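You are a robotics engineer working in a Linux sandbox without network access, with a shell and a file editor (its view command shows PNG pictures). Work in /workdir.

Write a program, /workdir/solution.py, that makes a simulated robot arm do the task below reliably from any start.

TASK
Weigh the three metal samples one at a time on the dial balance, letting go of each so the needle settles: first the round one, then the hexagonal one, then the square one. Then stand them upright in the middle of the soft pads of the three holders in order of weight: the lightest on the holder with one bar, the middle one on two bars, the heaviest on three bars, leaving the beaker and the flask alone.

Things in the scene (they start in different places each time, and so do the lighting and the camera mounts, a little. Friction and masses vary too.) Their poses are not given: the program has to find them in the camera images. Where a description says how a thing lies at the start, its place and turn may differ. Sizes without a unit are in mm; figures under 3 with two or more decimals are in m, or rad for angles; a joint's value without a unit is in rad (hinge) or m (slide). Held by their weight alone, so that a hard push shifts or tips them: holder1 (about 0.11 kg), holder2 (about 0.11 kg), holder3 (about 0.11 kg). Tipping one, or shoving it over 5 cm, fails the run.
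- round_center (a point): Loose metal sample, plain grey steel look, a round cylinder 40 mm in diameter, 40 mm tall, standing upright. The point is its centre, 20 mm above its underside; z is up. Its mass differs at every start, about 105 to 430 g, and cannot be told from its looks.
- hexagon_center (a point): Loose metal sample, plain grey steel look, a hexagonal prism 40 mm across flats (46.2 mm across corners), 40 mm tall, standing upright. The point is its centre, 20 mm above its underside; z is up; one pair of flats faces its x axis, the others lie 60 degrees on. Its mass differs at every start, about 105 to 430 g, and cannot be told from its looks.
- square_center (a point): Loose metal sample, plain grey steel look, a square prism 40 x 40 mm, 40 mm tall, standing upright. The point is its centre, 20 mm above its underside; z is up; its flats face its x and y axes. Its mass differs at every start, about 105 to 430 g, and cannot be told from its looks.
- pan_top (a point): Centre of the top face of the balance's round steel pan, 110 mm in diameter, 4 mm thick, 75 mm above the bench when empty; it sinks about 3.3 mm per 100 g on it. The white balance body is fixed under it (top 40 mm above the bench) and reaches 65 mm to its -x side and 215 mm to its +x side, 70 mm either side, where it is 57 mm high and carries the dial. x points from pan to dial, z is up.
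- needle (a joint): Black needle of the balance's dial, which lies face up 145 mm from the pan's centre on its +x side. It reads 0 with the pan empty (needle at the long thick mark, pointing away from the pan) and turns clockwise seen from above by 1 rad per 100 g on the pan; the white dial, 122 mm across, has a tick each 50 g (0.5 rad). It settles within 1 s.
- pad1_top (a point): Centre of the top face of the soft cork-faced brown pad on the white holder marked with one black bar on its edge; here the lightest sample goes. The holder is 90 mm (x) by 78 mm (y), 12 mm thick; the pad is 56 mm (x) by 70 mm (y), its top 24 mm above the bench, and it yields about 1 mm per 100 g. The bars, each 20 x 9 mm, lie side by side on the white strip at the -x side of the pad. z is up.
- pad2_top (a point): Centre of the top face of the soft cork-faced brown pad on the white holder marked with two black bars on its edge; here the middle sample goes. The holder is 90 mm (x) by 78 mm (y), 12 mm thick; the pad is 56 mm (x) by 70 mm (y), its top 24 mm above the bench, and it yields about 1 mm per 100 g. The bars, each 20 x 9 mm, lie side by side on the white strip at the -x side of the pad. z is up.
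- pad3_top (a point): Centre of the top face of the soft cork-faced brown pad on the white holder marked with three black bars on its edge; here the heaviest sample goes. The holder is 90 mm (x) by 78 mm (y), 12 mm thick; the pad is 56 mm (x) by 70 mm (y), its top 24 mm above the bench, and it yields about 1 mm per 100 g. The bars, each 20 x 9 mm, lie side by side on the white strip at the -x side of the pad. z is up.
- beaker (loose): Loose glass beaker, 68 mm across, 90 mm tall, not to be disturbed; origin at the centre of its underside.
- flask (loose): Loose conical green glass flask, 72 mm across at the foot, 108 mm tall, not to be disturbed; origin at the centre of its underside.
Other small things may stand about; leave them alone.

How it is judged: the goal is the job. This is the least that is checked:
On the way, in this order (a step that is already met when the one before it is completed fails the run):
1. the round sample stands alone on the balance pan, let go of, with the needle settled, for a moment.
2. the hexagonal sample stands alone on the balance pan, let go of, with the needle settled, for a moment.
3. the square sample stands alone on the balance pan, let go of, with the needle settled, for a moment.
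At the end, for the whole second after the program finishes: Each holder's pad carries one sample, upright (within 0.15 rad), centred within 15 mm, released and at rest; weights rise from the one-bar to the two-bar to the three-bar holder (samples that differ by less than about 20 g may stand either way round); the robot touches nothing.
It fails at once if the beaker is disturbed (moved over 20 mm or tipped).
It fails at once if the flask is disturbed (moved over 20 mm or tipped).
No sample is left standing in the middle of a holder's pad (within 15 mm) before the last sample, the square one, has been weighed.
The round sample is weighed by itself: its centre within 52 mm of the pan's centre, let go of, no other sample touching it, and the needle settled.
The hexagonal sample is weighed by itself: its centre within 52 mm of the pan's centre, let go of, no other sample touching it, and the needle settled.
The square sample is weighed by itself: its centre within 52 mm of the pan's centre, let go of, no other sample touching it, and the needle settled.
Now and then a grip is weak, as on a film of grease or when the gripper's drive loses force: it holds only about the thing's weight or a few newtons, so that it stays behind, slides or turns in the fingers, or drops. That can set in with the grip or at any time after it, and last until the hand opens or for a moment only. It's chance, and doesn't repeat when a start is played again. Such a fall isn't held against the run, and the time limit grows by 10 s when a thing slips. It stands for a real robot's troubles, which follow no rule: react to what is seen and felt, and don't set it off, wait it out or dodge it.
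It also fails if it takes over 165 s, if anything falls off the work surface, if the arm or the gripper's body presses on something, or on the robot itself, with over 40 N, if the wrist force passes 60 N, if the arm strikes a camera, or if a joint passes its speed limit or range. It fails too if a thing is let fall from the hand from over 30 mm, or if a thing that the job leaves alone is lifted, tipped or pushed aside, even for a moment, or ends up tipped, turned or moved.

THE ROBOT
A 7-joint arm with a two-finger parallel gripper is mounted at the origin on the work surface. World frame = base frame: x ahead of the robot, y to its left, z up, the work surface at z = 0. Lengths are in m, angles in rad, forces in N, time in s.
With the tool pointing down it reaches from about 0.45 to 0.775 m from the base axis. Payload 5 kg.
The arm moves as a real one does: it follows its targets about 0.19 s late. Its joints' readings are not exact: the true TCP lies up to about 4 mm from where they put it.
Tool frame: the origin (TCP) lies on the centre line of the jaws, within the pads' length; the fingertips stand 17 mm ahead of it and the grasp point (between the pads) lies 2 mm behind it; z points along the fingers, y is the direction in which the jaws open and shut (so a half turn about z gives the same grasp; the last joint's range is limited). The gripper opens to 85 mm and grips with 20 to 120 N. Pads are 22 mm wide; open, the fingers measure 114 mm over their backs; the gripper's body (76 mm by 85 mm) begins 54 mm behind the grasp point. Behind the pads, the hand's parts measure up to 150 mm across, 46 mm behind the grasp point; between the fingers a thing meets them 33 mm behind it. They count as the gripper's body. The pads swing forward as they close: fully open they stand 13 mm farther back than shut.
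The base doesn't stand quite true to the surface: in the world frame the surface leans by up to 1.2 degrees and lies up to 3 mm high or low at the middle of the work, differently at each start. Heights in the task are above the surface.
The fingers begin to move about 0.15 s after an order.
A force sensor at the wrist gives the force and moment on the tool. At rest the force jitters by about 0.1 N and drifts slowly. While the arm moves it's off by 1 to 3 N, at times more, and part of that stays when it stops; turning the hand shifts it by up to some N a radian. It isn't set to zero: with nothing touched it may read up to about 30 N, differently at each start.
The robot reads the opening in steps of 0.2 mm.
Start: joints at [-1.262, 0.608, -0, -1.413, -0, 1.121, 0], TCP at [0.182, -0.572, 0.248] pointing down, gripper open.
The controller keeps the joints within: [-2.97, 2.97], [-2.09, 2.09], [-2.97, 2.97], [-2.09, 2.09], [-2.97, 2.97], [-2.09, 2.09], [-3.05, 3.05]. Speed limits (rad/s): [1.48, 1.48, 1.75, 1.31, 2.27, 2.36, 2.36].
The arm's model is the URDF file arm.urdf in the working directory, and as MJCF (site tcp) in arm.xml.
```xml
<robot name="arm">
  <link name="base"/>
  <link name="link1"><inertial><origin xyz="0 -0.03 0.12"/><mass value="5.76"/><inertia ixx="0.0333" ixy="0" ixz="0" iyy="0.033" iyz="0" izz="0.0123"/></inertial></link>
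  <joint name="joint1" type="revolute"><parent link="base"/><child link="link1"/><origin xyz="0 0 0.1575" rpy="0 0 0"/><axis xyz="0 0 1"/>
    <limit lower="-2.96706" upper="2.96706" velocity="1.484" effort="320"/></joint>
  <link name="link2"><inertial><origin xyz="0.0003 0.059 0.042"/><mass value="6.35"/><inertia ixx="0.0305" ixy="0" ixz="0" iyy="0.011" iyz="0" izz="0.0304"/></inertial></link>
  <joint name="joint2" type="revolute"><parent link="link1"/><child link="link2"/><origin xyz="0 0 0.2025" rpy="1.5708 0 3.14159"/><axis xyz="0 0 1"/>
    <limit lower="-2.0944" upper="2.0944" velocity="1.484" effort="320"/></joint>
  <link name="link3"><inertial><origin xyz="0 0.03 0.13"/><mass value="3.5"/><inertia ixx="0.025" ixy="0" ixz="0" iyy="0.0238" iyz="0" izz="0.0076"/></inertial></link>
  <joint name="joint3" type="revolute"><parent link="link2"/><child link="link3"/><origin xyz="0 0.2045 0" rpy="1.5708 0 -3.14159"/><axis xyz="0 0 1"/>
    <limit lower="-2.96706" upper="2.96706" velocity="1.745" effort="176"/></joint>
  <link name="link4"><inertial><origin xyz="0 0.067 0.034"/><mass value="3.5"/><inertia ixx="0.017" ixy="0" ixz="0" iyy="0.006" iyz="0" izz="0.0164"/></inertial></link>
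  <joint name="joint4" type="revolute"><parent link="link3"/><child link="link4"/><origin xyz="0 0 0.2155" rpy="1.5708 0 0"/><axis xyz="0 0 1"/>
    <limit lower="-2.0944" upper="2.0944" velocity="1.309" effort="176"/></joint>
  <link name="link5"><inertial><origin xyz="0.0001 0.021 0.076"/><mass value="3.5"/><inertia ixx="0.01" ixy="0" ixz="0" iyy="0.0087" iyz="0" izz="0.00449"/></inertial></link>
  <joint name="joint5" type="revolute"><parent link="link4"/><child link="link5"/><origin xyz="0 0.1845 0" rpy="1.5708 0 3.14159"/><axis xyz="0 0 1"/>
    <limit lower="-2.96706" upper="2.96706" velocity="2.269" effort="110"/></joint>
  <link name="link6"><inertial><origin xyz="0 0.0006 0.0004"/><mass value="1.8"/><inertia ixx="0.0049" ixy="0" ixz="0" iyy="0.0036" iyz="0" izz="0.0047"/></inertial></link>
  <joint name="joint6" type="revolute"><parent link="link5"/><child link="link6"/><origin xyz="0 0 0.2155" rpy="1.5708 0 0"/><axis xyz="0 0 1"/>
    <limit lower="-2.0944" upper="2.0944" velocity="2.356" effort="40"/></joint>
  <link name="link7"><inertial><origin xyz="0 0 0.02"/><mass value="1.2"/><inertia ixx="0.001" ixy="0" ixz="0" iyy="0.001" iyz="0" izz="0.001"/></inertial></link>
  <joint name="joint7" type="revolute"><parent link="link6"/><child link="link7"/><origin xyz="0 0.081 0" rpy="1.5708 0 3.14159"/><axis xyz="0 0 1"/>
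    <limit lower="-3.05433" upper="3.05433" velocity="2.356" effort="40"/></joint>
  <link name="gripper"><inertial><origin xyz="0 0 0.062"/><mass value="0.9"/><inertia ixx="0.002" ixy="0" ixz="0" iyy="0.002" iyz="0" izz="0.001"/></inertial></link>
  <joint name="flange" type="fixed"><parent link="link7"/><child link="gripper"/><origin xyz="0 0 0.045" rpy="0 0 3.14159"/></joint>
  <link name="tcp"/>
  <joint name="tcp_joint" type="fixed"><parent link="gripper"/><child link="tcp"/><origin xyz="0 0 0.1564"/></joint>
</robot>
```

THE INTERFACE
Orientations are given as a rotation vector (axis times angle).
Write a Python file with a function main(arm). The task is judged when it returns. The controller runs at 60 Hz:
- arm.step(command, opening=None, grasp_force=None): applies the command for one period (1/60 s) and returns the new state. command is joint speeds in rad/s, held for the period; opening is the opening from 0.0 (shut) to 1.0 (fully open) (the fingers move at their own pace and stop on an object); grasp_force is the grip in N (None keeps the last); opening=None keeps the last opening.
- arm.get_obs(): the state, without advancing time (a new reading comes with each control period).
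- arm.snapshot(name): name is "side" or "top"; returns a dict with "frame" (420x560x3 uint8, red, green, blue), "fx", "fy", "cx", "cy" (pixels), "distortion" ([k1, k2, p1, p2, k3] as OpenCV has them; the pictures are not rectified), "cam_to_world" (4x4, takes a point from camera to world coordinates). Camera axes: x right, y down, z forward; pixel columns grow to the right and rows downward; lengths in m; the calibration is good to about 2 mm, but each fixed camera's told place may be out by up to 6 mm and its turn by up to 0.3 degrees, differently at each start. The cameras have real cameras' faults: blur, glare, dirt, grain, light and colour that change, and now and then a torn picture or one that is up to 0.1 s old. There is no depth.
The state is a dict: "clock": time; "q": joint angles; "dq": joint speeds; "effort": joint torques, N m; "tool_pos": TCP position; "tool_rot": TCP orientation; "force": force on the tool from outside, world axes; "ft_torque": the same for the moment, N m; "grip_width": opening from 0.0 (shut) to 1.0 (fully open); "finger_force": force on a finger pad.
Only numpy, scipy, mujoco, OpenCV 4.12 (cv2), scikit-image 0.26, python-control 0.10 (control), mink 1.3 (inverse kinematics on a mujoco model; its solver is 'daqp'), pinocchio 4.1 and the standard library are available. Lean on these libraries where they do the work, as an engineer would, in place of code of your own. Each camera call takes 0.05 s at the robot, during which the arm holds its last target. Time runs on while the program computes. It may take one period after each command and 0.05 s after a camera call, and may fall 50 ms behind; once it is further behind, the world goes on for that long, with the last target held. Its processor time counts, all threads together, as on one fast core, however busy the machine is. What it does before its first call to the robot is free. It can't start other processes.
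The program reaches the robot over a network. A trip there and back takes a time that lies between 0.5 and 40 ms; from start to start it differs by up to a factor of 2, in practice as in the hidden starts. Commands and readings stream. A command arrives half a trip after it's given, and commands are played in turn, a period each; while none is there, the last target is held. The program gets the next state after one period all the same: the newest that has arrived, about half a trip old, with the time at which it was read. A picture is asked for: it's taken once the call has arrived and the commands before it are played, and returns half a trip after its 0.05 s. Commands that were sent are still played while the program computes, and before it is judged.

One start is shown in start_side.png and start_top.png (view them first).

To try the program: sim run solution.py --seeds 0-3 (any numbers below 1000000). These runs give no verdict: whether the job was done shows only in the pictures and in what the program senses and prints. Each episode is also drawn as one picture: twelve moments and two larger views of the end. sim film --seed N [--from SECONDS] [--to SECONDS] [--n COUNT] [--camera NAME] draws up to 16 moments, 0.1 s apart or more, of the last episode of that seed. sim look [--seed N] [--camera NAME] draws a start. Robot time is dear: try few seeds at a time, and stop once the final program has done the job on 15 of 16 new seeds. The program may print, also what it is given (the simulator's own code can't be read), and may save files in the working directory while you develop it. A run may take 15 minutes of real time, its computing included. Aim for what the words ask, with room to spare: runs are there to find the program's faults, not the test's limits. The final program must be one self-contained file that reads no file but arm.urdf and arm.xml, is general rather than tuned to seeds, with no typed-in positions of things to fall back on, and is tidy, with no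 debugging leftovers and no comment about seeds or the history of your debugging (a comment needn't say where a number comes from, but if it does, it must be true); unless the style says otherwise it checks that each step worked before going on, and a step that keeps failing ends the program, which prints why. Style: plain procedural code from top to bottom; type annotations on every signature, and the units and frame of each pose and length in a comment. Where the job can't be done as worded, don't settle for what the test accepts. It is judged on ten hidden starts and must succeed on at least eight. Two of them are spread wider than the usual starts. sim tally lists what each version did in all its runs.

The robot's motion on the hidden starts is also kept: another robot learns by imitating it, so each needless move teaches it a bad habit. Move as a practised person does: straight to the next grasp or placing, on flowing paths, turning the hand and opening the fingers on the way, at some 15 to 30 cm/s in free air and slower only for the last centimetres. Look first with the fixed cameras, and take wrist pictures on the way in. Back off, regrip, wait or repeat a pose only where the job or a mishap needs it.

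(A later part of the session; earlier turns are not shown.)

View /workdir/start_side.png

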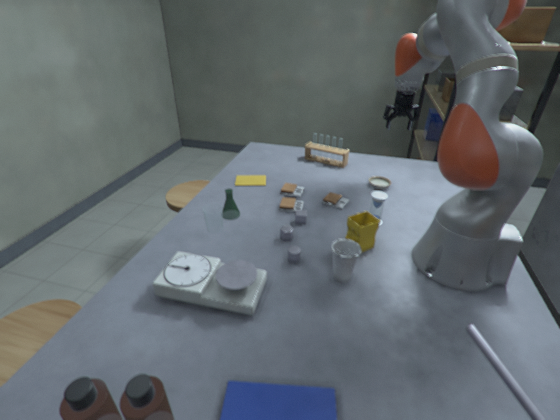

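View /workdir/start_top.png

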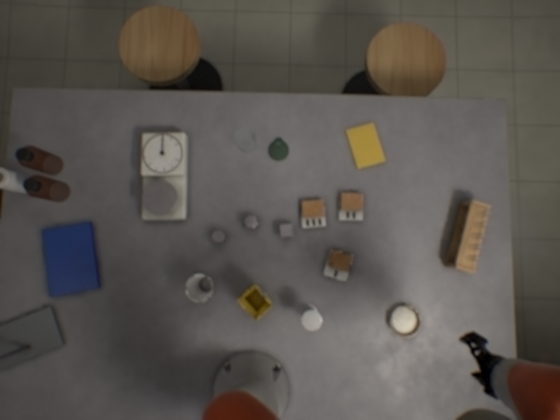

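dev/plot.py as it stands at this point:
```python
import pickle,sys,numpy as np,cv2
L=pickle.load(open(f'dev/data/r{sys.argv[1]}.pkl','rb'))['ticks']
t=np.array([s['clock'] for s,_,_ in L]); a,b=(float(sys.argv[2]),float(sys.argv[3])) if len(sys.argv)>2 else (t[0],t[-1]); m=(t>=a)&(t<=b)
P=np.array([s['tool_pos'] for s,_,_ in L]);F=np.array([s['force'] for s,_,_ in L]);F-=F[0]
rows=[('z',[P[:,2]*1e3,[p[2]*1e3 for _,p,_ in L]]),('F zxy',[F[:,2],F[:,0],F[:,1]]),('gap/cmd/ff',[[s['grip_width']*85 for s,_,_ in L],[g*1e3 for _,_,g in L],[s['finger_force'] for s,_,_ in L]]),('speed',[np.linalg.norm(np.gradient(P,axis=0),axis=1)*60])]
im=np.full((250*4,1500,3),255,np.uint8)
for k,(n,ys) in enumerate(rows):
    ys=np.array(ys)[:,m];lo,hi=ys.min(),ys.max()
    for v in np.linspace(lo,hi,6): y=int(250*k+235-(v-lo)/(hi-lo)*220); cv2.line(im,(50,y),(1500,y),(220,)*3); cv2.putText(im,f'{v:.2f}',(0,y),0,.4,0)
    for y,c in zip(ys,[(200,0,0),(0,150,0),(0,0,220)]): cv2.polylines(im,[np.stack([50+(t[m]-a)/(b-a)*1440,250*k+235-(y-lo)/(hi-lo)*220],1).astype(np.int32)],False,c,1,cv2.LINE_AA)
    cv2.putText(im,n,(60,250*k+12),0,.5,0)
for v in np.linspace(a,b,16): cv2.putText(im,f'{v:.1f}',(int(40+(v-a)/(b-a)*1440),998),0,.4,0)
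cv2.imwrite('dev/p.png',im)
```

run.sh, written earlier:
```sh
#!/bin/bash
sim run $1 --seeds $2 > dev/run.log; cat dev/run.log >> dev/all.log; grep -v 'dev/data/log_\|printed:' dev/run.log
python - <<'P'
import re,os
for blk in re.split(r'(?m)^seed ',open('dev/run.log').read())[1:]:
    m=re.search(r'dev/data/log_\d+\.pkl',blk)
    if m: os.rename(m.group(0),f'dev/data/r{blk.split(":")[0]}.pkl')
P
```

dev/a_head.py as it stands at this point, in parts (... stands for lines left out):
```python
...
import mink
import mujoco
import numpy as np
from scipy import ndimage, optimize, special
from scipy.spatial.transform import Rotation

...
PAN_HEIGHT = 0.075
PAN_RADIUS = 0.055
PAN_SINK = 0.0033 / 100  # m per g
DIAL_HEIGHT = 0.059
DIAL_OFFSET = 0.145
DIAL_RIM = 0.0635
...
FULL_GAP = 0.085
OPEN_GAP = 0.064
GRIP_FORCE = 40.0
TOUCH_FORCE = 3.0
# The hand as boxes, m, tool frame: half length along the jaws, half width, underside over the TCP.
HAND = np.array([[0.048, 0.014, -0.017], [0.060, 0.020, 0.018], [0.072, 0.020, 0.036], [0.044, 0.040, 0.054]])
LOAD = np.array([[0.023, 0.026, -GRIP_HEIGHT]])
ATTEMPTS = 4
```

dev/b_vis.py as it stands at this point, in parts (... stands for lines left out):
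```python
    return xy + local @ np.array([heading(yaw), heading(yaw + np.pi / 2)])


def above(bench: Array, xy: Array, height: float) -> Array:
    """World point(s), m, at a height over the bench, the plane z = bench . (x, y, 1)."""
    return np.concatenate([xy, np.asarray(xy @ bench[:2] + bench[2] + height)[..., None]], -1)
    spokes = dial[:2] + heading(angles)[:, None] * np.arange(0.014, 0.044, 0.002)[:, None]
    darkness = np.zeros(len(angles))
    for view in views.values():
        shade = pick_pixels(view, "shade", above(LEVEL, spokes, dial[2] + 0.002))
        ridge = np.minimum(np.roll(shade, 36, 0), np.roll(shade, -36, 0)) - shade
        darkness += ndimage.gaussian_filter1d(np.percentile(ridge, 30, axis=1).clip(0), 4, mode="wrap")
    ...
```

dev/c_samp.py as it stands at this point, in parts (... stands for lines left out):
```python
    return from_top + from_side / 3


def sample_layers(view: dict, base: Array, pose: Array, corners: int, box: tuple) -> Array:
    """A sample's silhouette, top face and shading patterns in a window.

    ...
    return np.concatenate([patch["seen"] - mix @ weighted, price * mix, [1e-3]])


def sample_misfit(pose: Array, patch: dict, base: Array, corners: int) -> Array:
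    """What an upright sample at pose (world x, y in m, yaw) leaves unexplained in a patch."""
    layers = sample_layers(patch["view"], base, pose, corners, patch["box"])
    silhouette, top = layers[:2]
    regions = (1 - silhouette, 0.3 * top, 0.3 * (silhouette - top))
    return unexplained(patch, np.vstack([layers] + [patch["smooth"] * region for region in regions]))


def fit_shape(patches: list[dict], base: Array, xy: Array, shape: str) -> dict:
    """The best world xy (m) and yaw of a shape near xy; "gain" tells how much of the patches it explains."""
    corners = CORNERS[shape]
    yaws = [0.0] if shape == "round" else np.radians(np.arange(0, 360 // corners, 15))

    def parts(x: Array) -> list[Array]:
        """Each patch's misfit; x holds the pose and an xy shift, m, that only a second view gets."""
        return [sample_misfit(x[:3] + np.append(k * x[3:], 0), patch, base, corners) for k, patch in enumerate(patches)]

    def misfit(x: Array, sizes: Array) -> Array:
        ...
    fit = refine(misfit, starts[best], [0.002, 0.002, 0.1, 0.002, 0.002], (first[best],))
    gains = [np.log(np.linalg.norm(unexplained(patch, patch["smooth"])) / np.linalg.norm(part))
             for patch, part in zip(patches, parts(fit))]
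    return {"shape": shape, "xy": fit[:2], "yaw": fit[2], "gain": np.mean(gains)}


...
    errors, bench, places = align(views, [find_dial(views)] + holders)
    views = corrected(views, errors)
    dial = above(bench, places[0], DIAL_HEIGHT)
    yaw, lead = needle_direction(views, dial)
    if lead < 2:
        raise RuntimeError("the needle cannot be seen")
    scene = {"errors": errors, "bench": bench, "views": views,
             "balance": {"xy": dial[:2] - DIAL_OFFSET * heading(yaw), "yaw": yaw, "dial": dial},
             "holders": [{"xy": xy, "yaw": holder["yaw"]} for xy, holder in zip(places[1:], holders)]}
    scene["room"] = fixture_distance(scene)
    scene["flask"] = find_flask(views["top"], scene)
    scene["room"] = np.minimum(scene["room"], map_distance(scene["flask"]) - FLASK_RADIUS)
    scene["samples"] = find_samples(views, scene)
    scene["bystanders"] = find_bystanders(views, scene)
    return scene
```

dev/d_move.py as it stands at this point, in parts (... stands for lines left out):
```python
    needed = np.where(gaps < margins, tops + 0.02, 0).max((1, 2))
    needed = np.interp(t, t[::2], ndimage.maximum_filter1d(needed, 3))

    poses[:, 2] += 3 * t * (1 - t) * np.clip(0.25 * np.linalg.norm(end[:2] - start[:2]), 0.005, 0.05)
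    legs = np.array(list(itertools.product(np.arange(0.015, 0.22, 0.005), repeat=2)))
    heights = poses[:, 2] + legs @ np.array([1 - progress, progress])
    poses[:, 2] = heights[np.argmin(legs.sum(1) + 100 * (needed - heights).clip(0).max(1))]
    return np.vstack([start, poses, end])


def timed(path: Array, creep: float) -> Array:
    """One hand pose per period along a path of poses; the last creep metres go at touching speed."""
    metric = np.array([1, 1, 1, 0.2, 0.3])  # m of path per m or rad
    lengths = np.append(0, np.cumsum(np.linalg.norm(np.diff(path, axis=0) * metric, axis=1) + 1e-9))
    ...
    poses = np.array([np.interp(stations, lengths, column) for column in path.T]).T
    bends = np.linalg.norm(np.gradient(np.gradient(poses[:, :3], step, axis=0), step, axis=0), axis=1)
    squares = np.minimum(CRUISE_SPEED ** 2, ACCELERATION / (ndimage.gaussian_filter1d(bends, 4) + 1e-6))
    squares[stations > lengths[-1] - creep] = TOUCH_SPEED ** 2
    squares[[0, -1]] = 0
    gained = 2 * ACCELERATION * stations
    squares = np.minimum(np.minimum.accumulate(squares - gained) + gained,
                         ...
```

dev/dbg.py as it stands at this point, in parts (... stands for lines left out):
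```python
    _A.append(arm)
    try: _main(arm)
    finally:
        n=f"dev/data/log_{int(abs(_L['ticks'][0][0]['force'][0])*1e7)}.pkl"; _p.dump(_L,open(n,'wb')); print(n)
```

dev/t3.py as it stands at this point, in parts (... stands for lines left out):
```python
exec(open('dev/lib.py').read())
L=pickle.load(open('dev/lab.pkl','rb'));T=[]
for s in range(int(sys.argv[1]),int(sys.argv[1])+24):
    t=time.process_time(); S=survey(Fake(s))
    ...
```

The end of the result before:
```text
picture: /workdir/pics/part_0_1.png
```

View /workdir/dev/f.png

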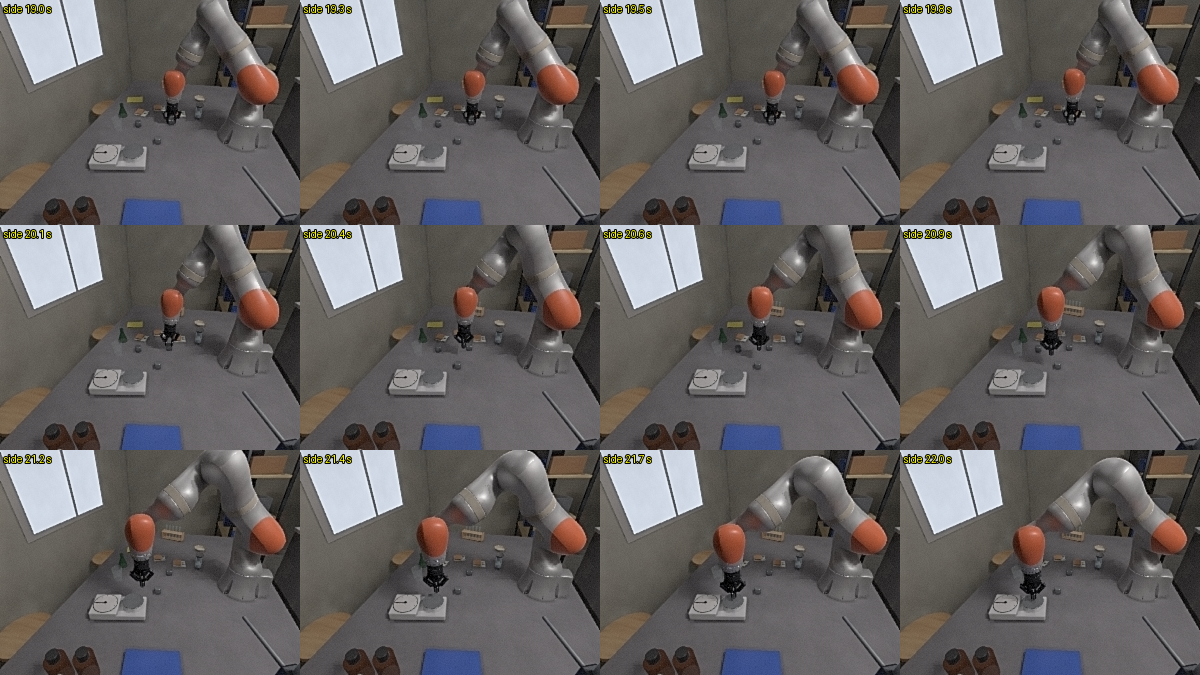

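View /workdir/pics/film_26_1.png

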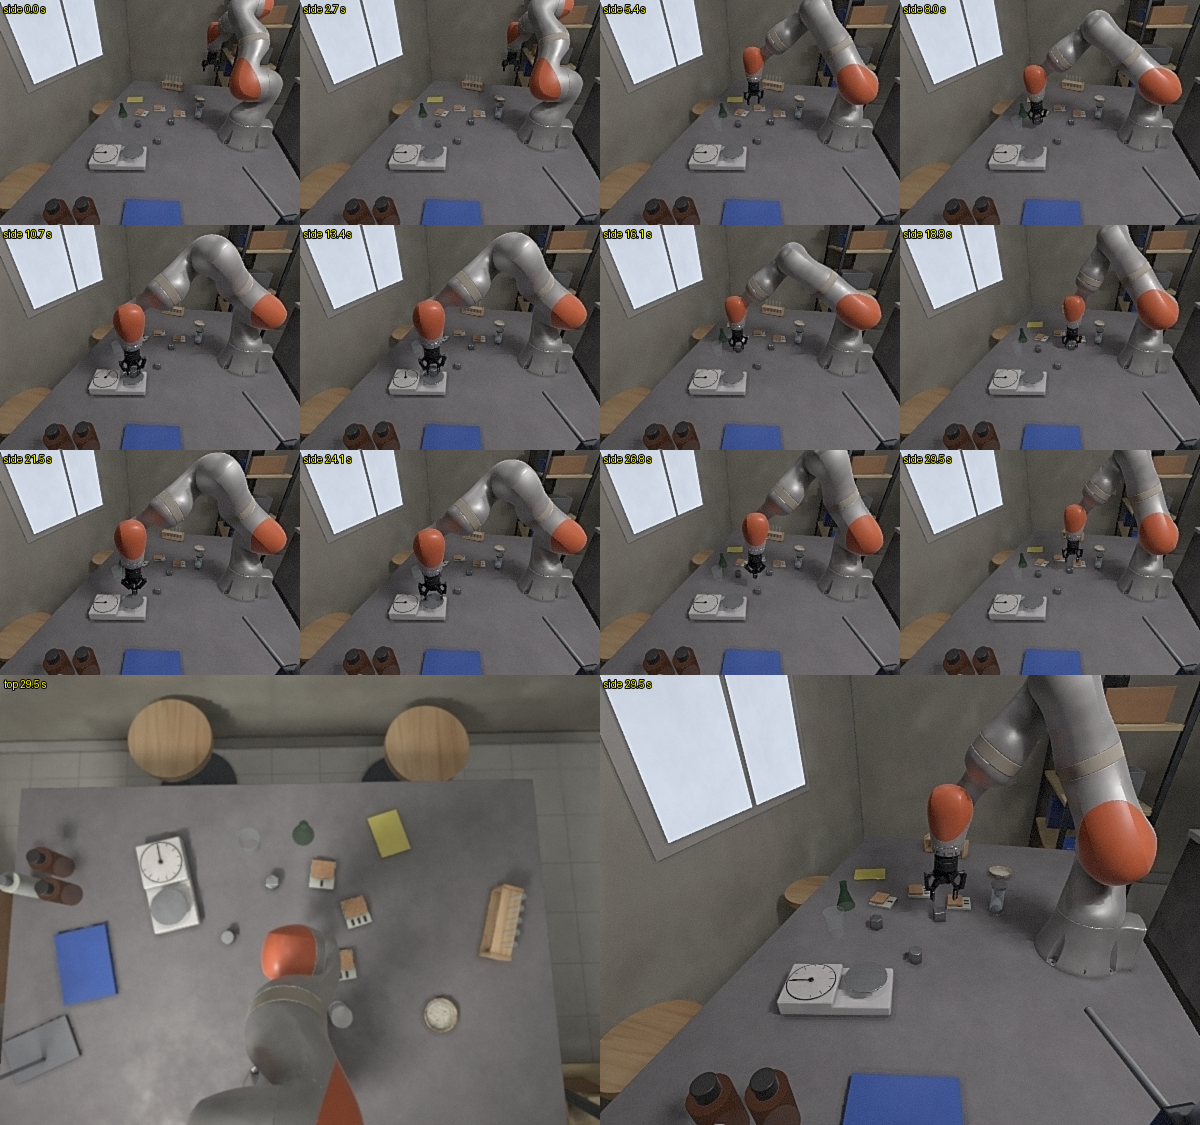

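```bash
cd /workdir; python - <<'E'
exec(open('dev/ed.py').read())
f='dev/a_head.py'
rep(f,'TOUCH_SPEED = 0.012','TOUCH_SPEED = 0.009')
rep(f,'TOUCH_FORCE = 3.0\n','TOUCH_FORCE = 3.0\nBUMP_FORCE = 10.0\nHELD_GAP = (0.034, 0.049)\n')
rep(f,'DIAL_HEIGHT = 0.059','DIAL_HEIGHT = 0.060')
f='dev/b_vis.py'
rep(f,'dial[2] + 0.002','dial[2]')
f='dev/c_samp.py'
setfn(f,'sample_layers','''
def sample_layers(view: dict, base: Array, pose: Array, corners: int, lying: bool, box: tuple) -> Array:
    """A sample's silhouette, end face and shading patterns in a window.

    base: the plane it rests on, as for the bench; pose: world x, y (m) and yaw (if lying, of its axis).
    """
    def ring(apothem: float, along: float) -> Array:
        """Pixels of the outline at a distance, m, along the axis from the centre."""
        u, v = polygon(corners, apothem).T
        w = np.full(corners, along)
        x, z = (w, -u) if lying else (u, w)
        return project(view, above(base, to_world(np.stack([x, v], 1), pose[:2], pose[2]), half + z))

    half = SAMPLE_SIZE / 2
    inner = half - CHAMFER
    if lying and heading(pose[2]) @ (view["place"][:2] - pose[:2]) < 0:
        pose = pose + [0, 0, np.pi]  # draw the end that faces the camera
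    lid, shoulder, foot = ring(inner, half), ring(half, inner), ring(half, 0.001 - half)
    faces = np.concatenate([walls(shoulder, lid), walls(foot, shoulder)])
    shown = facing(faces)
    top = paint(lid[None], *box, view["blur"], 40 // corners + 1).ravel()
    cover = np.zeros((2 * corners, top.size))
    cover[shown] = paint(faces[shown], *box, view["blur"], 8).reshape(shown.sum(), -1)
    normals = pose[2] + np.arange(corners) * 2 * np.pi / corners
    waves = np.vstack([np.ones(corners)] + [heading(k * normals).T for k in (1, 2, 3)])
    return np.vstack([top + cover.sum(0), top, waves @ cover[:corners], 0.5 * waves[:5] @ cover[corners:]])
''')
rep(f,'base: Array, corners: int) -> Array:\n    """What an upright sample','base: Array, corners: int, lying: bool) -> Array:\n    """What a sample')
rep(f,'pose, corners, patch["box"])','pose, corners, lying, patch["box"])')
rep(f,'xy: Array, shape: str) -> dict:','xy: Array, shape: str, lying: bool = False) -> dict:')
rep(f,'yaws = [0.0] if shape == "round" else np.radians(np.arange(0, 360 // corners, 15))','yaws = np.radians(15) * np.arange(12 if lying else 24 // corners)')
rep(f,'''patch, base, corners) for k, patch in enumerate(patches)]''','''patch, base, corners, lying)
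                for k, patch in enumerate(patches)]''')
rep(f,'"yaw": fit[2], "gain"','"yaw": fit[2], "lying": lying, "gain"')
rep('dev/b_vis.py','xy: Array, height: float) -> Array','xy: Array, height: float | Array) -> Array')
setfn('dev/b_vis.py','needle_direction','''
def find_hub(view: dict, dial: Array) -> Array:
    """The needle's black hub, m, world frame, as this view sees it in the plane of the dial's centre."""
    around = above(LEVEL, dial[:2] + np.moveaxis(np.mgrid[-15:16, -15:16], 0, -1) / 1000, dial[2])
    shade = cv2.GaussianBlur(pick_pixels(view, "shade", around), (0, 0), 2)
    weights = (0.7 * shade.min() + 0.3 * shade.max() - shade).clip(0)
    return np.average(around.reshape(-1, 3), 0, weights.ravel() + 1e-9)


def needle_direction(views: dict, hubs: dict) -> tuple[float, float]:
    """World yaw of the needle, rad, and its lead over the next darkest direction; hubs: world, m."""
    angles = np.radians(np.arange(0, 360, 0.5))
    spokes = above(LEVEL, heading(angles)[:, None] * np.arange(0.014, 0.044, 0.002)[:, None], 0.0)
    darkness = np.zeros(len(angles))
    for name, view in views.items():
        shade = pick_pixels(view, "shade", hubs[name] + spokes)
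        ridge = np.minimum(np.roll(shade, 36, 0), np.roll(shade, -36, 0)) - shade
        darkness += ndimage.gaussian_filter1d(np.percentile(ridge, 30, axis=1).clip(0), 4, mode="wrap")
    best = angles[np.argmax(darkness)]
    rival = darkness[np.abs(wrap(angles - best, 2 * np.pi)) > 0.4].max()
    return float(best), float(darkness.max() / (rival + 0.01))
''')
rep(f,'''    yaw, lead = needle_direction(views, dial)''','''    hubs = {name: find_hub(view, dial) for name, view in views.items()}
    yaw, lead = needle_direction(views, hubs)''')
rep(f,'"dial": dial}','"hubs": hubs}')
open(f,'a').write('''

def read_balance(arm: Any, scene: dict) -> float:
    """What the needle shows now, g."""
    balance = scene["balance"]
    for _ in range(ATTEMPTS):
        yaw, lead = needle_direction(corrected(look(arm, 1), scene["errors"]), balance["hubs"])
        if lead > 2:
            return GRAMS_PER_RAD * ((balance["yaw"] - yaw + 0.3) % (2 * np.pi) - 0.3)
    raise RuntimeError("the needle cannot be read")


def new_edges(view: dict, first: dict, scene: dict, lost: dict) -> Array:
    """Per pixel, from 0 to 1: edges that neither the fixtures in the first view nor the other samples explain."""
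    def blank(edges: Array, xy: Array, level: float, radius: float) -> None:
        """Wipe out a sample at world xy and a height, m."""
        ends = [above(scene["bench"], xy + polygon(12, radius), level + height) for height in (0, SAMPLE_SIZE)]
        cv2.fillConvexPoly(edges, cv2.convexHull(np.round(project(view, np.vstack(ends))).astype(np.int32)), 0)

    now, before = (ndimage.gaussian_gradient_magnitude(each["shade"], 0.8) for each in (view, first))
    for xy in scene["starts"]:
        blank(before, xy, 0.0, 0.033)
    for sample in scene["samples"]:
        if sample is not lost:
            blank(now, sample["xy"], sample["level"], 0.030)
    fresh = (now - 1.3 * before - 0.004).clip(0)
    return fresh / (fresh + 0.02)


def supports(scene: dict, xy: Array, load: float) -> list[float]:
    """Heights, m, of the faces that a sample near world xy (m) may rest on, with load g on the pan."""
    balance = scene["balance"]
    if load > 50 and np.linalg.norm(xy - balance["xy"]) < PAN_RADIUS + 0.015:
        return [PAN_HEIGHT - PAN_SINK * load]
    faces = [(balance, HOUSING_EXTENT, DIAL_HEIGHT), (balance, BODY_EXTENT, BODY_HEIGHT)]
    for holder in scene["holders"]:
        faces += [(holder, PAD_EXTENT, PAD_HEIGHT - 0.002), (holder, HOLDER_EXTENT, HOLDER_HEIGHT)]
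    return [0.0] + [height for thing, extent, height in faces if box_distance(xy, thing, *extent) < 0.008]


def find_again(arm: Any, scene: dict, lost: dict, near: Array, within: float) -> dict | None:
    """Where and how a lost sample rests, if it is seen within some metres of the world xy near."""
    bench = scene["bench"]
    load = read_balance(arm, scene)
    views = corrected(look(arm, 4), scene["errors"])
    DBGSAVE('again', (views, scene, lost, near, within, load))
    if load > 50:
        near, within = scene["balance"]["xy"], PAN_RADIUS + 0.01
    for name, view in views.items():
        view["fresh"] = cv2.GaussianBlur(new_edges(view, scene["views"][name], scene, lost), (0, 0), 4.5)
    score = np.max([np.prod([pick_pixels(view, "fresh", above(bench, MAP_XY, level + SAMPLE_SIZE / 2))
                             for view in views.values()], 0) * ((scene["room"] < 0.01) | (level == 0))
                    for level in (0, PAD_HEIGHT, BODY_HEIGHT, DIAL_HEIGHT)], 0)
    score[(map_distance(near) > within) | (map_distance(np.zeros(2)) > REACH[1])] = 0
    fits = []
    for _ in range(3):
        spot, value = peak(score)
        if value < 0.02 + max([fit["fresh"] / 2 for fit in fits], default=0):
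            break
        score[map_distance(spot) < 0.035] = 0
        for level in supports(scene, spot, load):
            base = bench + [0, 0, level]
            xy, patches = centre_on(views, base, spot, [] if level else balance_faces(scene))
            for lying in [False] if lost["shape"] == "square" else [False, True]:
                fits.append({**fit_shape(patches, base, xy, lost["shape"], lying), "level": level, "fresh": value})
    DBG('again', [(f['xy'], f['level'], f['lying'], round(f['fresh'], 2), round(float(f['gain']), 2)) for f in fits])
    others = [sample["xy"] for sample in scene["samples"] if sample is not lost]
    fits = [fit for fit in fits if fit["gain"] > SEEN_GAIN and np.linalg.norm(others - fit["xy"], axis=1).min() > 0.025]
    return max(fits, key=lambda fit: fit["gain"] + fit["fresh"], default=None)


def pad_offset(views: dict, scene: dict, sample: dict, holder: dict) -> float:
    """How far, m, the views put a sample from the middle of a holder's pad; infinite if the pad is bare."""
    base = scene["bench"] + [0, 0, PAD_HEIGHT - 0.002]
    middle = above(base, holder["xy"] + polygon(8, 0.005)[None], 0.002)
    now, bare = (np.log(pick_pixels(each["side"], "rgb", middle).mean((0, 1)) + 10) @ [1, 0, -1]
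                 - np.log(each["side"]["rgb"].mean((0, 1)) + 10) @ [1, 0, -1] for each in (views, scene["views"]))
    xy, patches = centre_on(views, base, holder["xy"], [])
    fit = fit_shape(patches, base, xy, sample["shape"])
    DBG('pad', sample['shape'], list(views), round(now / bare, 2), np.round((fit['xy'] - holder['xy']) * 1e3, 1), round(fit['gain'], 2))
    return float(np.linalg.norm(fit["xy"] - holder["xy"])) if now < 0.6 * bare else np.inf
''')
rep(f,'''    scene["bystanders"] =''','''    scene["starts"] = [sample["xy"] for sample in scene["samples"]]
    scene["bystanders"] =''')
f='dev/d_move.py'
rep(f,'''def timed(path: Array, creep: float) -> Array:
    """One hand pose per period along a path of poses; the last creep metres go at touching speed."""''','''def timed(path: Array, creep: float, landing: float) -> Array:
    """One hand pose per period along a path of poses; the last creep metres go at landing m/s."""''')
rep(f,'    squares[stations > lengths[-1] - creep] = TOUCH_SPEED ** 2\n','    squares = np.minimum(squares, (landing + 5 * (lengths[-1] - creep - stations).clip(0)) ** 2)\n')
open(f,'a').write('''

def holding(robot: dict) -> bool:
    """Whether the fingers are shut on something of a sample's size."""
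    return HELD_GAP[0] < finger_gap(robot) < HELD_GAP[1]


def force_change(robot: dict) -> Array:
    """The wrist force, N, world axes, less what it was a moment ago."""
    forces = np.array([state["force"] for state in robot["states"][-45:]])
    return forces[-2:].mean(0) - np.median(forces[:20], 0)


def follow(robot: dict, path: Array, creep: float = 0.0, landing: float = CRUISE_SPEED) -> str:
    """Move along hand poses, the last creep metres at landing m/s: "arrived", "touched" or "lost"."""
    poses = timed(path, creep, landing)
    for k, pose in enumerate(poses):
        tick(robot, pose)
        place = robot["states"][-1]["tool_pos"]
        if robot["gap"] == 0 and finger_gap(robot) < HELD_GAP[0]:
            robot["lost_at"] = np.array(place)
            robot["gap"] = OPEN_GAP
            for index in k + np.cumsum(np.linspace(1, 0, 15)):  # brake along the path
                tick(robot, np.array([np.interp(index, np.arange(len(poses)), column) for column in poses.T]))
            return "lost"
        push = force_change(robot)
        creeping = np.linalg.norm(pose[:3] - path[-1, :3]) < creep
        if push[2] > (TOUCH_FORCE if creeping else BUMP_FORCE) or (k > 45 and np.hypot(*push[:2]) > 1.5 * BUMP_FORCE):
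            DBG('touch', push, 'left', round((place[2] - path[-1, 2]) * 1e3, 1))
            robot["pose"] = np.array([*place, *pose[3:]]) + [0, 0, 0.0005, 0, 0]
            wait(robot, 0.1)
            return "touched"
    settle(robot, 0.002)
    return "arrived"


def rise(robot: dict, distance: float) -> str:
    """Lift the hand straight up by some metres; the outcome is that of follow."""
    return follow(robot, np.array([robot["pose"], robot["pose"] + [0, 0, distance, 0, 0]]))


def grip(robot: dict) -> bool:
    """Shut the fingers; whether they press firmly on a sample."""
    robot["gap"] = 0.0
    for _ in range(60):
        wait(robot, PERIOD)
        if all(state["finger_force"] > GRIP_FORCE / 2 for state in robot["states"][-5:]):
            return holding(robot)
    return False


def release(robot: dict) -> None:
    """Open the fingers, and wait until they are clear of the sample."""
    robot["gap"] = OPEN_GAP
    for _ in range(120):
        wait(robot, PERIOD)
        if finger_gap(robot) > OPEN_GAP - 0.012:
            return
    raise RuntimeError("the fingers do not open")
''')
E
cat > dev/e_job.py <<'E'


# ---------------------------------------------------------------- handling one sample

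def jaw_choices(yaw: float, corners: int) -> Array:
    """World yaws, rad, over two whole turns, that face the flats of an outline turned by yaw."""
    return wrap(yaw, 2 * np.pi / corners) + np.arange(-corners, corners) * 2 * np.pi / corners


def free_spot(scene: dict, sample: dict, stops: list[Array], room: float) -> Array:
    """World xy, m, of a place with some metres of bare bench round it and short ways to the stops."""
    spots = MAP_XY[::5, ::5].reshape(-1, 2)
    spots = spots[np.abs(np.linalg.norm(spots, axis=1) - 0.58) < 0.11]
    points = obstacles(scene, sample)
    gaps = (spatial.distance.cdist(spots, points[:, :2]) - 0.035 * (points[:, 2] > 0.052)).min(1)
    return spots[np.argmin(spatial.distance.cdist(spots, stops).sum(1) + 50 * (room - gaps).clip(0))]


def step_aside(robot: dict, scene: dict, xy: Array, swing: float) -> None:
    """Swing the arm some rad out of both cameras' lines of sight to world xy, m."""
    sight = (xy + scene["views"]["top"]["place"][:2]) / 2
    bearing = min(np.arctan2(xy[1], xy[0]), np.arctan2(sight[1], sight[0])) - swing
    pose = robot["pose"]
    aside = np.array([*0.55 * heading(bearing), 0.22, pose[3] + bearing - np.arctan2(pose[1], pose[0]), 0.0])
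    follow(robot, arch(pose, aside, obstacles(scene, None), HAND)[:-1])


def recover(robot: dict, scene: dict, sample: dict, near: Array) -> None:
    """Look for a sample that is not where it should be, first round the world xy near (m)."""
    release(robot)
    for swing, within in ((0.5, 0.16), (1.1, 1.0)):
        step_aside(robot, scene, near, swing)
        found = find_again(robot["arm"], scene, sample, near, within)
        if found:
            sample.update(found)
            return
    raise RuntimeError(f"the {sample['shape']} sample is lost and cannot be seen within reach")


def reach_and_grip(robot: dict, scene: dict, sample: dict, pose: Array) -> bool:
    """Bring the open hand to a pose on a sample and grip it; if that fails, find the sample anew."""
    robot["gap"] = OPEN_GAP
    astride = np.linalg.norm(pose[:2] - robot["pose"][:2]) < 0.003 and np.allclose(pose[3:], robot["pose"][3:], atol=0.02)
    path = np.array([robot["pose"], pose]) if astride else arch(robot["pose"], pose, obstacles(scene, sample), HAND)
    if follow(robot, path, landing=0.04) == "arrived":
        for _ in range(2):
            if grip(robot):
                DBG('grip', sample['shape'], round(finger_gap(robot) * 1e3, 1), pose, clearance(obstacles(scene, sample), pose[None]))
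                sample["yaw"] = pose[3]
                return True
            weak = holding(robot)
            release(robot)
            if not weak:
                break
            print(f"The grip on the {sample['shape']} sample is weak; gripping again.")
    print(f"The {sample['shape']} sample could not be gripped; looking for it.")
    recover(robot, scene, sample, sample["xy"])
    return False


def carry(robot: dict, scene: dict, sample: dict, pose: Array, feel: bool) -> bool:
    """Take the held sample to a hand pose; with feel, go down there until it is felt to stand.

    If it slips out on the way, find it anew and return False.
    """
    start = robot["pose"]
    overshoot, creep, landing = (0.011, 0.015, TOUCH_SPEED) if feel else (0.0, 0.0, 0.025)
    for _ in range(ATTEMPTS):
        path = arch(robot["pose"], pose, obstacles(scene, sample), np.vstack([HAND, LOAD]))
        path[-1, 2] -= overshoot
        outcome = follow(robot, path, creep, landing)
        if outcome == "lost":
            print(f"The {sample['shape']} sample slipped out of the fingers.")
            way = robot["lost_at"] - start[:3]
            DBG('lost', robot['lost_at'], way)
            if np.hypot(*way[:2]) > 0.005 or way[2] > 0.05:  # else it has stayed where it stood
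                recover(robot, scene, sample, robot["lost_at"][:2])
            return False
        miss = robot["pose"] - pose
        if np.hypot(*miss[:2]) < 0.004 and miss[2] < 0.032:
            if feel and outcome == "arrived":
                pose = pose - [0, 0, 0.005, 0, 0]
                continue
            return True
    raise RuntimeError(f"the {sample['shape']} sample cannot be set down where it belongs")


def leaning_pose(scene: dict, sample: dict, centre: Array, leans: Array, tilt: float) -> Array:
    """A hand pose on a sample's centre (world, m), tilted by some rad towards the best of some world yaws."""
    points = obstacles(scene, sample)
    poses, merits = [], []
    for lean in leans:
        back = np.append(np.sin(abs(tilt)) * heading(lean), np.cos(tilt))  # from fingers to wrist
        bearing = np.arctan2(centre[1], centre[0])
        jaw = bearing - np.pi / 2 + wrap(lean + np.sign(tilt) * np.pi / 2 - bearing + np.pi / 2, 2 * np.pi)
        poses.append(np.array([*(centre + 0.011 * back), jaw, tilt]))
        room = spatial.distance.cdist(centre + np.outer([0.06, 0.11, 0.16, 0.22], back), points).min()
        stretch = abs(np.linalg.norm((centre + 0.29 * back)[:2]) - 0.6)
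        merits.append(min(room, 0.09) - 2 * max(stretch - 0.17, 0) - 0.05 * stretch)
    return poses[np.argmax(merits)]


def stand_up(robot: dict, scene: dict, sample: dict) -> None:
    """Grip a toppled sample aslant, turn it a quarter turn about the jaws and stand it on the bench."""
    centre = above(scene["bench"], sample["xy"], sample["level"] + SAMPLE_SIZE / 2)
    ends = sample["yaw"] + np.array([0, np.pi])
    easy_jaw = np.arctan2(centre[1], centre[0]) - np.pi / 2
    pose = min((leaning_pose(scene, sample, centre, ends, tilt) for tilt in (np.pi / 4, -np.pi / 4)),
               key=lambda each: abs(each[3] - easy_jaw))
    axis = sample["yaw"]
    if not reach_and_grip(robot, scene, sample, pose):
        return
    sample["yaw"] = axis
    spot = free_spot(scene, sample, [sample["xy"]], 0.10)
    leans = pose[3] + np.sign(pose[4]) * np.pi / 2 + np.linspace(-0.8, 0.8, 9)
    pose = leaning_pose(scene, sample, above(scene["bench"], spot, SAMPLE_SIZE / 2 + 0.004), leans, -pose[4])
    if carry(robot, scene, sample, pose, feel=True):
        sample.update(xy=spot, level=0.0)
        recover(robot, scene, sample, spot)


def move_sample(robot: dict, scene: dict, sample: dict, xy: Array, level: float, feel: bool) -> None:
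    """Fetch a sample and bring it, still held, to world xy (m) with its underside at a height (m)."""
    bench = scene["bench"]
    for _ in range(2 * ATTEMPTS):
        if sample["lying"]:
            print(f"The {sample['shape']} sample lies on its side; standing it up.")
            stand_up(robot, scene, sample)
            continue
        points = obstacles(scene, sample)
        jaws = jaw_choices(sample["yaw"], CORNERS[sample["shape"]])
        grasp = best_pose(points, above(bench, sample["xy"], sample["level"] + GRIP_HEIGHT), jaws, robot["pose"][3])
        target = best_pose(points, above(bench, xy, level + GRIP_HEIGHT), jaw_choices(grasp[3], 24), grasp[3])
        if reach_and_grip(robot, scene, sample, grasp) and carry(robot, scene, sample, target, feel):
            sample.update(xy=xy, yaw=target[3], level=level)
            return
    raise RuntimeError(f"the {sample['shape']} sample keeps getting away")


def place(robot: dict, scene: dict, sample: dict, xy: Array, level: float) -> None:
    """Stand a sample at world xy (m) on a face at a height (m), and let go of it."""
    move_sample(robot, scene, sample, xy, level, feel=True)
    release(robot)


# ---------------------------------------------------------------- the job

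def weigh(robot: dict, scene: dict, sample: dict) -> float:
    """Stand a sample on the pan, let go of it and read its mass, g, off the settled needle."""
    pan = scene["balance"]["xy"]
    press = 0.006  # m that the pan is pushed down before letting go
    for _ in range(ATTEMPTS):
        move_sample(robot, scene, sample, pan, PAN_HEIGHT - press, feel=False)
        pressed = read_balance(robot["arm"], scene)
        release(robot)
        wait(robot, 0.9)
        readings = [read_balance(robot["arm"], scene)]
        for _ in range(6):
            wait(robot, 0.15)
            readings.append(read_balance(robot["arm"], scene))
            DBG('read', round(pressed), np.round(readings))
            if abs(readings[-1] - readings[-2]) < 3 and 60 < readings[-1] < 560:
                # The needle has also told how far the pan was really pushed, and so how high it is.
                height_error = np.clip(PAN_SINK * pressed - press, -0.004, 0.004)
                sample["level"] = PAN_HEIGHT + height_error - PAN_SINK * readings[-1]
                return readings[-1]
        recover(robot, scene, sample, pan)
    raise RuntimeError(f"the balance gives no steady reading for the {sample['shape']} sample")


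def check_holders(robot: dict, scene: dict, ranked: list[dict]) -> None:
    """Lift the hand away, see that each sample stands in the middle of its pad, and right any that does not."""
    for _ in range(ATTEMPTS):
        rise(robot, 0.22 - robot["pose"][2])
        side = {"side": corrected(look(robot["arm"], 3), scene["errors"])["side"]}
        doubts = [pair for pair in zip(ranked, scene["holders"]) if pad_offset(side, scene, *pair) > 0.012]
        if doubts:
            step_aside(robot, scene, min((holder["xy"] for _, holder in doubts), key=lambda xy: xy[1] / xy[0]), 0.5)
            views = corrected(look(robot["arm"], 4), scene["errors"])
            doubts = [pair for pair in doubts if pad_offset(views, scene, *pair) > 0.012]
        if not doubts:
            return
        sample, holder = doubts[0]
        aim = sample["xy"]
        recover(robot, scene, sample, holder["xy"])
        miss = sample["xy"] - aim
        place(robot, scene, sample, holder["xy"] - (miss / 2 if np.linalg.norm(miss) < 0.02 else 0), PAD_HEIGHT)
    raise RuntimeError("a sample will not stand in the middle of its pad")


def sort_by_weight(robot: dict, scene: dict) -> None:
    """Weigh the samples in turn, parking all but the last on the bench, then fill the holders."""
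    samples = scene["samples"]
    pads = np.mean([holder["xy"] for holder in scene["holders"]], 0)
    for sample, following in zip(samples, samples[1:] + [None]):
        sample["mass"] = weigh(robot, scene, sample)
        print(f"The {sample['shape']} sample weighs {sample['mass']:.0f} g.")
        if following:
            stops = [scene["balance"]["xy"], following["xy"], pads, pads]
            place(robot, scene, sample, free_spot(scene, sample, stops, 0.075), 0.0)
    ranked = sorted(samples, key=lambda sample: sample["mass"])
    holder_of = {sample["shape"]: holder for sample, holder in zip(ranked, scene["holders"])}
    for sample in reversed(samples):
        place(robot, scene, sample, holder_of[sample["shape"]]["xy"], PAD_HEIGHT)
    check_holders(robot, scene, ranked)
    print("Done; from one bar to three:", ", ".join(holder_of))


def main(arm: Any) -> None:
    """Do the job, or print why it had to be given up."""
    robot = connect(arm)
    try:
        sort_by_weight(robot, survey(arm))
    except RuntimeError as reason:
        print(f"Stopped: {reason}.")
E
python - <<'E'
exec(open('dev/ed.py').read())
rep('dev/a_head.py','optimize, special','optimize, spatial, special')
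rep('dev/d_move.py','np.arange(0.015, 0.22, 0.005)','np.arange(0.035, 0.22, 0.005)')
rep('dev/d_move.py','0.005, 0.05)','0.02, 0.045)')
E
cat > dev/dbg.py <<'E'


import pickle as _p, copy as _c
np.set_printoptions(suppress=True,linewidth=200,precision=3)
_L={'ticks':[],'saved':[]}; _A=[]
def DBG(*a):
    if a[0] not in ('holders','align','dial','beaker'): print(round(_A[0].get_obs()['clock'],1),*a)
def DBGTICK(r): _L['ticks'].append((r['states'][-1],r['pose'],r['gap']))
def _sm(V): return {n:{k:(x.astype(np.float16) if k=='rgb' else x) for k,x in v.items() if k not in('shade','fresh')} for n,v in V.items()}
def DBGSAVE(k,v):
    if len(_L['saved'])<3: _L['saved'].append(_c.deepcopy((_sm(v[0]),{**v[1],'views':_sm(v[1]['views']),'room':v[1]['room'].astype(np.float16)},*v[2:])))
_main=main
def main(arm):
    _A.append(arm)
    try: _main(arm)
    finally:
        n=f"dev/data/log_{int(abs(_L['ticks'][0][0]['force'][0])*1e7)}.pkl"; _p.dump(_L,open(n,'wb')); print(n)
E
cat > dev/truth.py <<'E'
_ch=check_holders
def check_holders(robot,scene,ranked):
    _ch(robot,scene,ranked)
    step_aside(robot, scene, min((h["xy"] for h in scene['holders']), key=lambda xy: xy[1] / xy[0]), 0.5)
    V=corrected(look(robot["arm"], 4), scene["errors"])
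    for p in zip(ranked,scene['holders']): pad_offset(V,scene,*p)
E
export OPENBLAS_NUM_THREADS=1; python - <<'E'
exec(open('dev/lib.py').read())
VERB[0]=False;L=pickle.load(open('dev/lab.pkl','rb'))
for s in range(24):
    S=survey(Fake(s));V=S['views']; a=[needle_direction({n:V[n]},S['balance']['hubs'])[0] for n in V]
    print(s,round(100*wrap(a[0]-a[1],2*np.pi)),[round(1e3*np.linalg.norm(a['xy']-b)) for a,b in zip(S['samples'],L[s])],end='; ')
E
cat dev/[a-e]_*.py dev/dbg.py dev/truth.py > dev/try.py; dev/run.sh dev/try.py 2-3; python dev/plot.py 2
```

View /workdir/dev/p.png

```text
0 -8 [0, 2, 2]; 1 -10 [0, 1, 3]; 2 -4 [2, 3, 3]; 3 -3 [2, 1, 3]; 4 -6 [2, 1, 1]; 5 -6 [2, 1, 3]; 6 -8 [3, 4, 1]; 7 -4 [1, 3, 4]; 8 -8 [1, 3, 2]; 9 -7 [4, 1, 0]; 10 -8 [2, 4, 4]; 11 -3 [0, 4, 3]; 12 -2 [1, 1, 2]; 13 -6 [0, 1, 3]; 14 2 [2, 2, 2]; 15 0 [1, 2, 3]; 16 -5 [2, 2, 3]; 17 -4 [31, 2, 2]; 18 -3 [1, 3, 3]; 19 -1 [2, 2, 1]; 20 -5 [3, 2, 4]; 21 -7 [0, 3, 2]; 22 -4 [2, 2, 1]; 23 3 [2, 2, 5]; seed 2: ran (57.98 s, 3.15 s of it while the program computed)
  peaks (forces smoothed over 0.04 s; joint_speed as a share of its limit): {'wrist_N': 30.23, 'joint_speed': 0.71}
    3.2 samples [[1.93, 2.06, 1.77], [2.05, 1.93, 1.64], [1.82, 1.84, 2.05], [1.14, 1.12, 1.03]] [1 0 2]
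    7.4 grip round 39.3 [ 0.522 -0.051  0.025 -2.849  0.   ] [0.078]
    11.8 read 188 [278. 278.]
    The round sample weighs 278 g.
    12.5 grip round 39.2 [ 0.556  0.281  0.095 -2.849  0.   ] [0.009]
    15.8 touch [-1.686  0.726  8.387] left 10.2
    18.8 grip hexagonal 39.8 [ 0.7    0.018  0.026 -3.509  0.   ] [0.01]
    23.4 read 185 [299. 300.]
    The hexagonal sample weighs 300 g.
    24.1 grip hexagonal 39.8 [ 0.556  0.281  0.094 -3.509  0.   ] [0.008]
    27.1 touch [-0.687  0.943  4.627] left 10.3
    29.8 grip square 39.6 [ 0.54   0.1    0.027 -2.992  0.   ] [0.052]
    33.6 read 191 [380. 381.]
    The square sample weighs 381 g.
    34.5 grip square 39.5 [ 0.556  0.281  0.091 -2.992  0.   ] [0.007]
    38.5 touch [-0.801  1.011  3.028] left 7.2
    41.6 grip hexagonal 39.8 [ 0.53  -0.01   0.025 -3.509  0.   ] [0.055]
    44.7 touch [-0.157  1.345  3.141] left 7.8
    47.5 grip round 39.2 [ 0.54  -0.11   0.024 -3.634  0.   ] [0.027]
    50.2 touch [-0.931  0.391  3.156] left 8.5
    52.5 pad round ['side'] -0.08 [2.3 4. ] 0.66
    52.5 pad hexagonal ['side'] -0.14 [4.4 0.2] 0.78
    52.7 pad square ['side'] -0.07 [7.4 5.6] 0.83
    56.1 pad round ['top', 'side'] -0.05 [1.3 3.8] 0.69
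    56.3 pad hexagonal ['top', 'side'] -0.14 [ 3.9 -1.5] 0.65
    56.6 pad square ['top', 'side'] -0.08 [ 7.3 -0.9] 0.98
    Done; from one bar to three: round, hexagonal, square
seed 3: ran (61.26 s, 2.38 s of it while the program computed)
  peaks (forces smoothed over 0.04 s; joint_speed as a share of its limit): {'wrist_N': 38.96, 'joint_speed': 0.73}
    2.6 samples [[1.96, 1.84, 1.67], [1.72, 1.85, 1.62], [1.89, 1.9, 2.39], [1.42, 1.4, 1.19]] [0 1 2]
    7.2 grip round 39.3 [ 0.709 -0.06   0.025 -2.714  0.   ] [0.023]
    11.9 read 122 [348. 350.]
    The round sample weighs 350 g.
    12.8 grip round 39.2 [ 0.537  0.272  0.086 -2.976  0.   ] [0.009]
    16.4 touch [-1.481  0.275  3.826] left 9.8
    19.9 grip hexagonal 39.5 [ 0.45  -0.008  0.025 -1.448  0.   ] [0.022]
    24.4 read 305 [344. 345.]
    The hexagonal sample weighs 345 g.
    25.0 grip hexagonal 39.3 [ 0.537  0.272  0.093 -1.448  0.   ] [0.008]
    28.5 touch [-0.113  1.043  3.485] left 10.9
    31.5 grip square 39.5 [ 0.51   0.044  0.025 -1.262  0.   ] [0.037]
    35.8 read 247 [184. 184.]
    The square sample weighs 184 g.
    36.4 grip square 39.3 [ 0.537  0.272  0.096 -1.262  0.   ] [0.151]
    39.9 touch [-0.772  0.302  3.081] left 8.2
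    42.6 grip hexagonal 39.5 [ 0.44  -0.18   0.024 -1.448  0.   ] [0.02]
    45.0 touch [-0.848  0.188  3.071] left 11.9
    47.7 grip round 39.2 [ 0.66  -0.1    0.025 -1.405  0.   ] [0.034]
    The round sample slipped out of the fingers.
    48.5 lost [ 0.66  -0.1    0.061] [ 0.    -0.     0.036]
    50.4 grip round 39.2 [ 0.66  -0.1    0.025 -1.405  0.   ] [0.034]
    54.3 touch [0.137 0.557 3.324] left 3.2
    56.5 pad square ['side'] 0.02 [-3.3 -1.3] 0.43
    56.6 pad hexagonal ['side'] -0.08 [-1.4 -3.2] 0.85
    56.8 pad round ['side'] -0.05 [-2.5  3.6] 0.79
    59.5 pad square ['top', 'side'] -0.02 [-0.2 -2.8] 0.76
    59.7 pad hexagonal ['top', 'side'] -0.07 [ 0.2 -1.8] 0.98
    59.9 pad round ['top', 'side'] -0.03 [-0.7 -0.2] 0.94
    Done; from one bar to three: square, hexagonal, round
seed 2 drawn, picture: /workdir/pics/film_28_2.png
seed 3 drawn, picture: /workdir/pics/film_28_3.png
2 run
```

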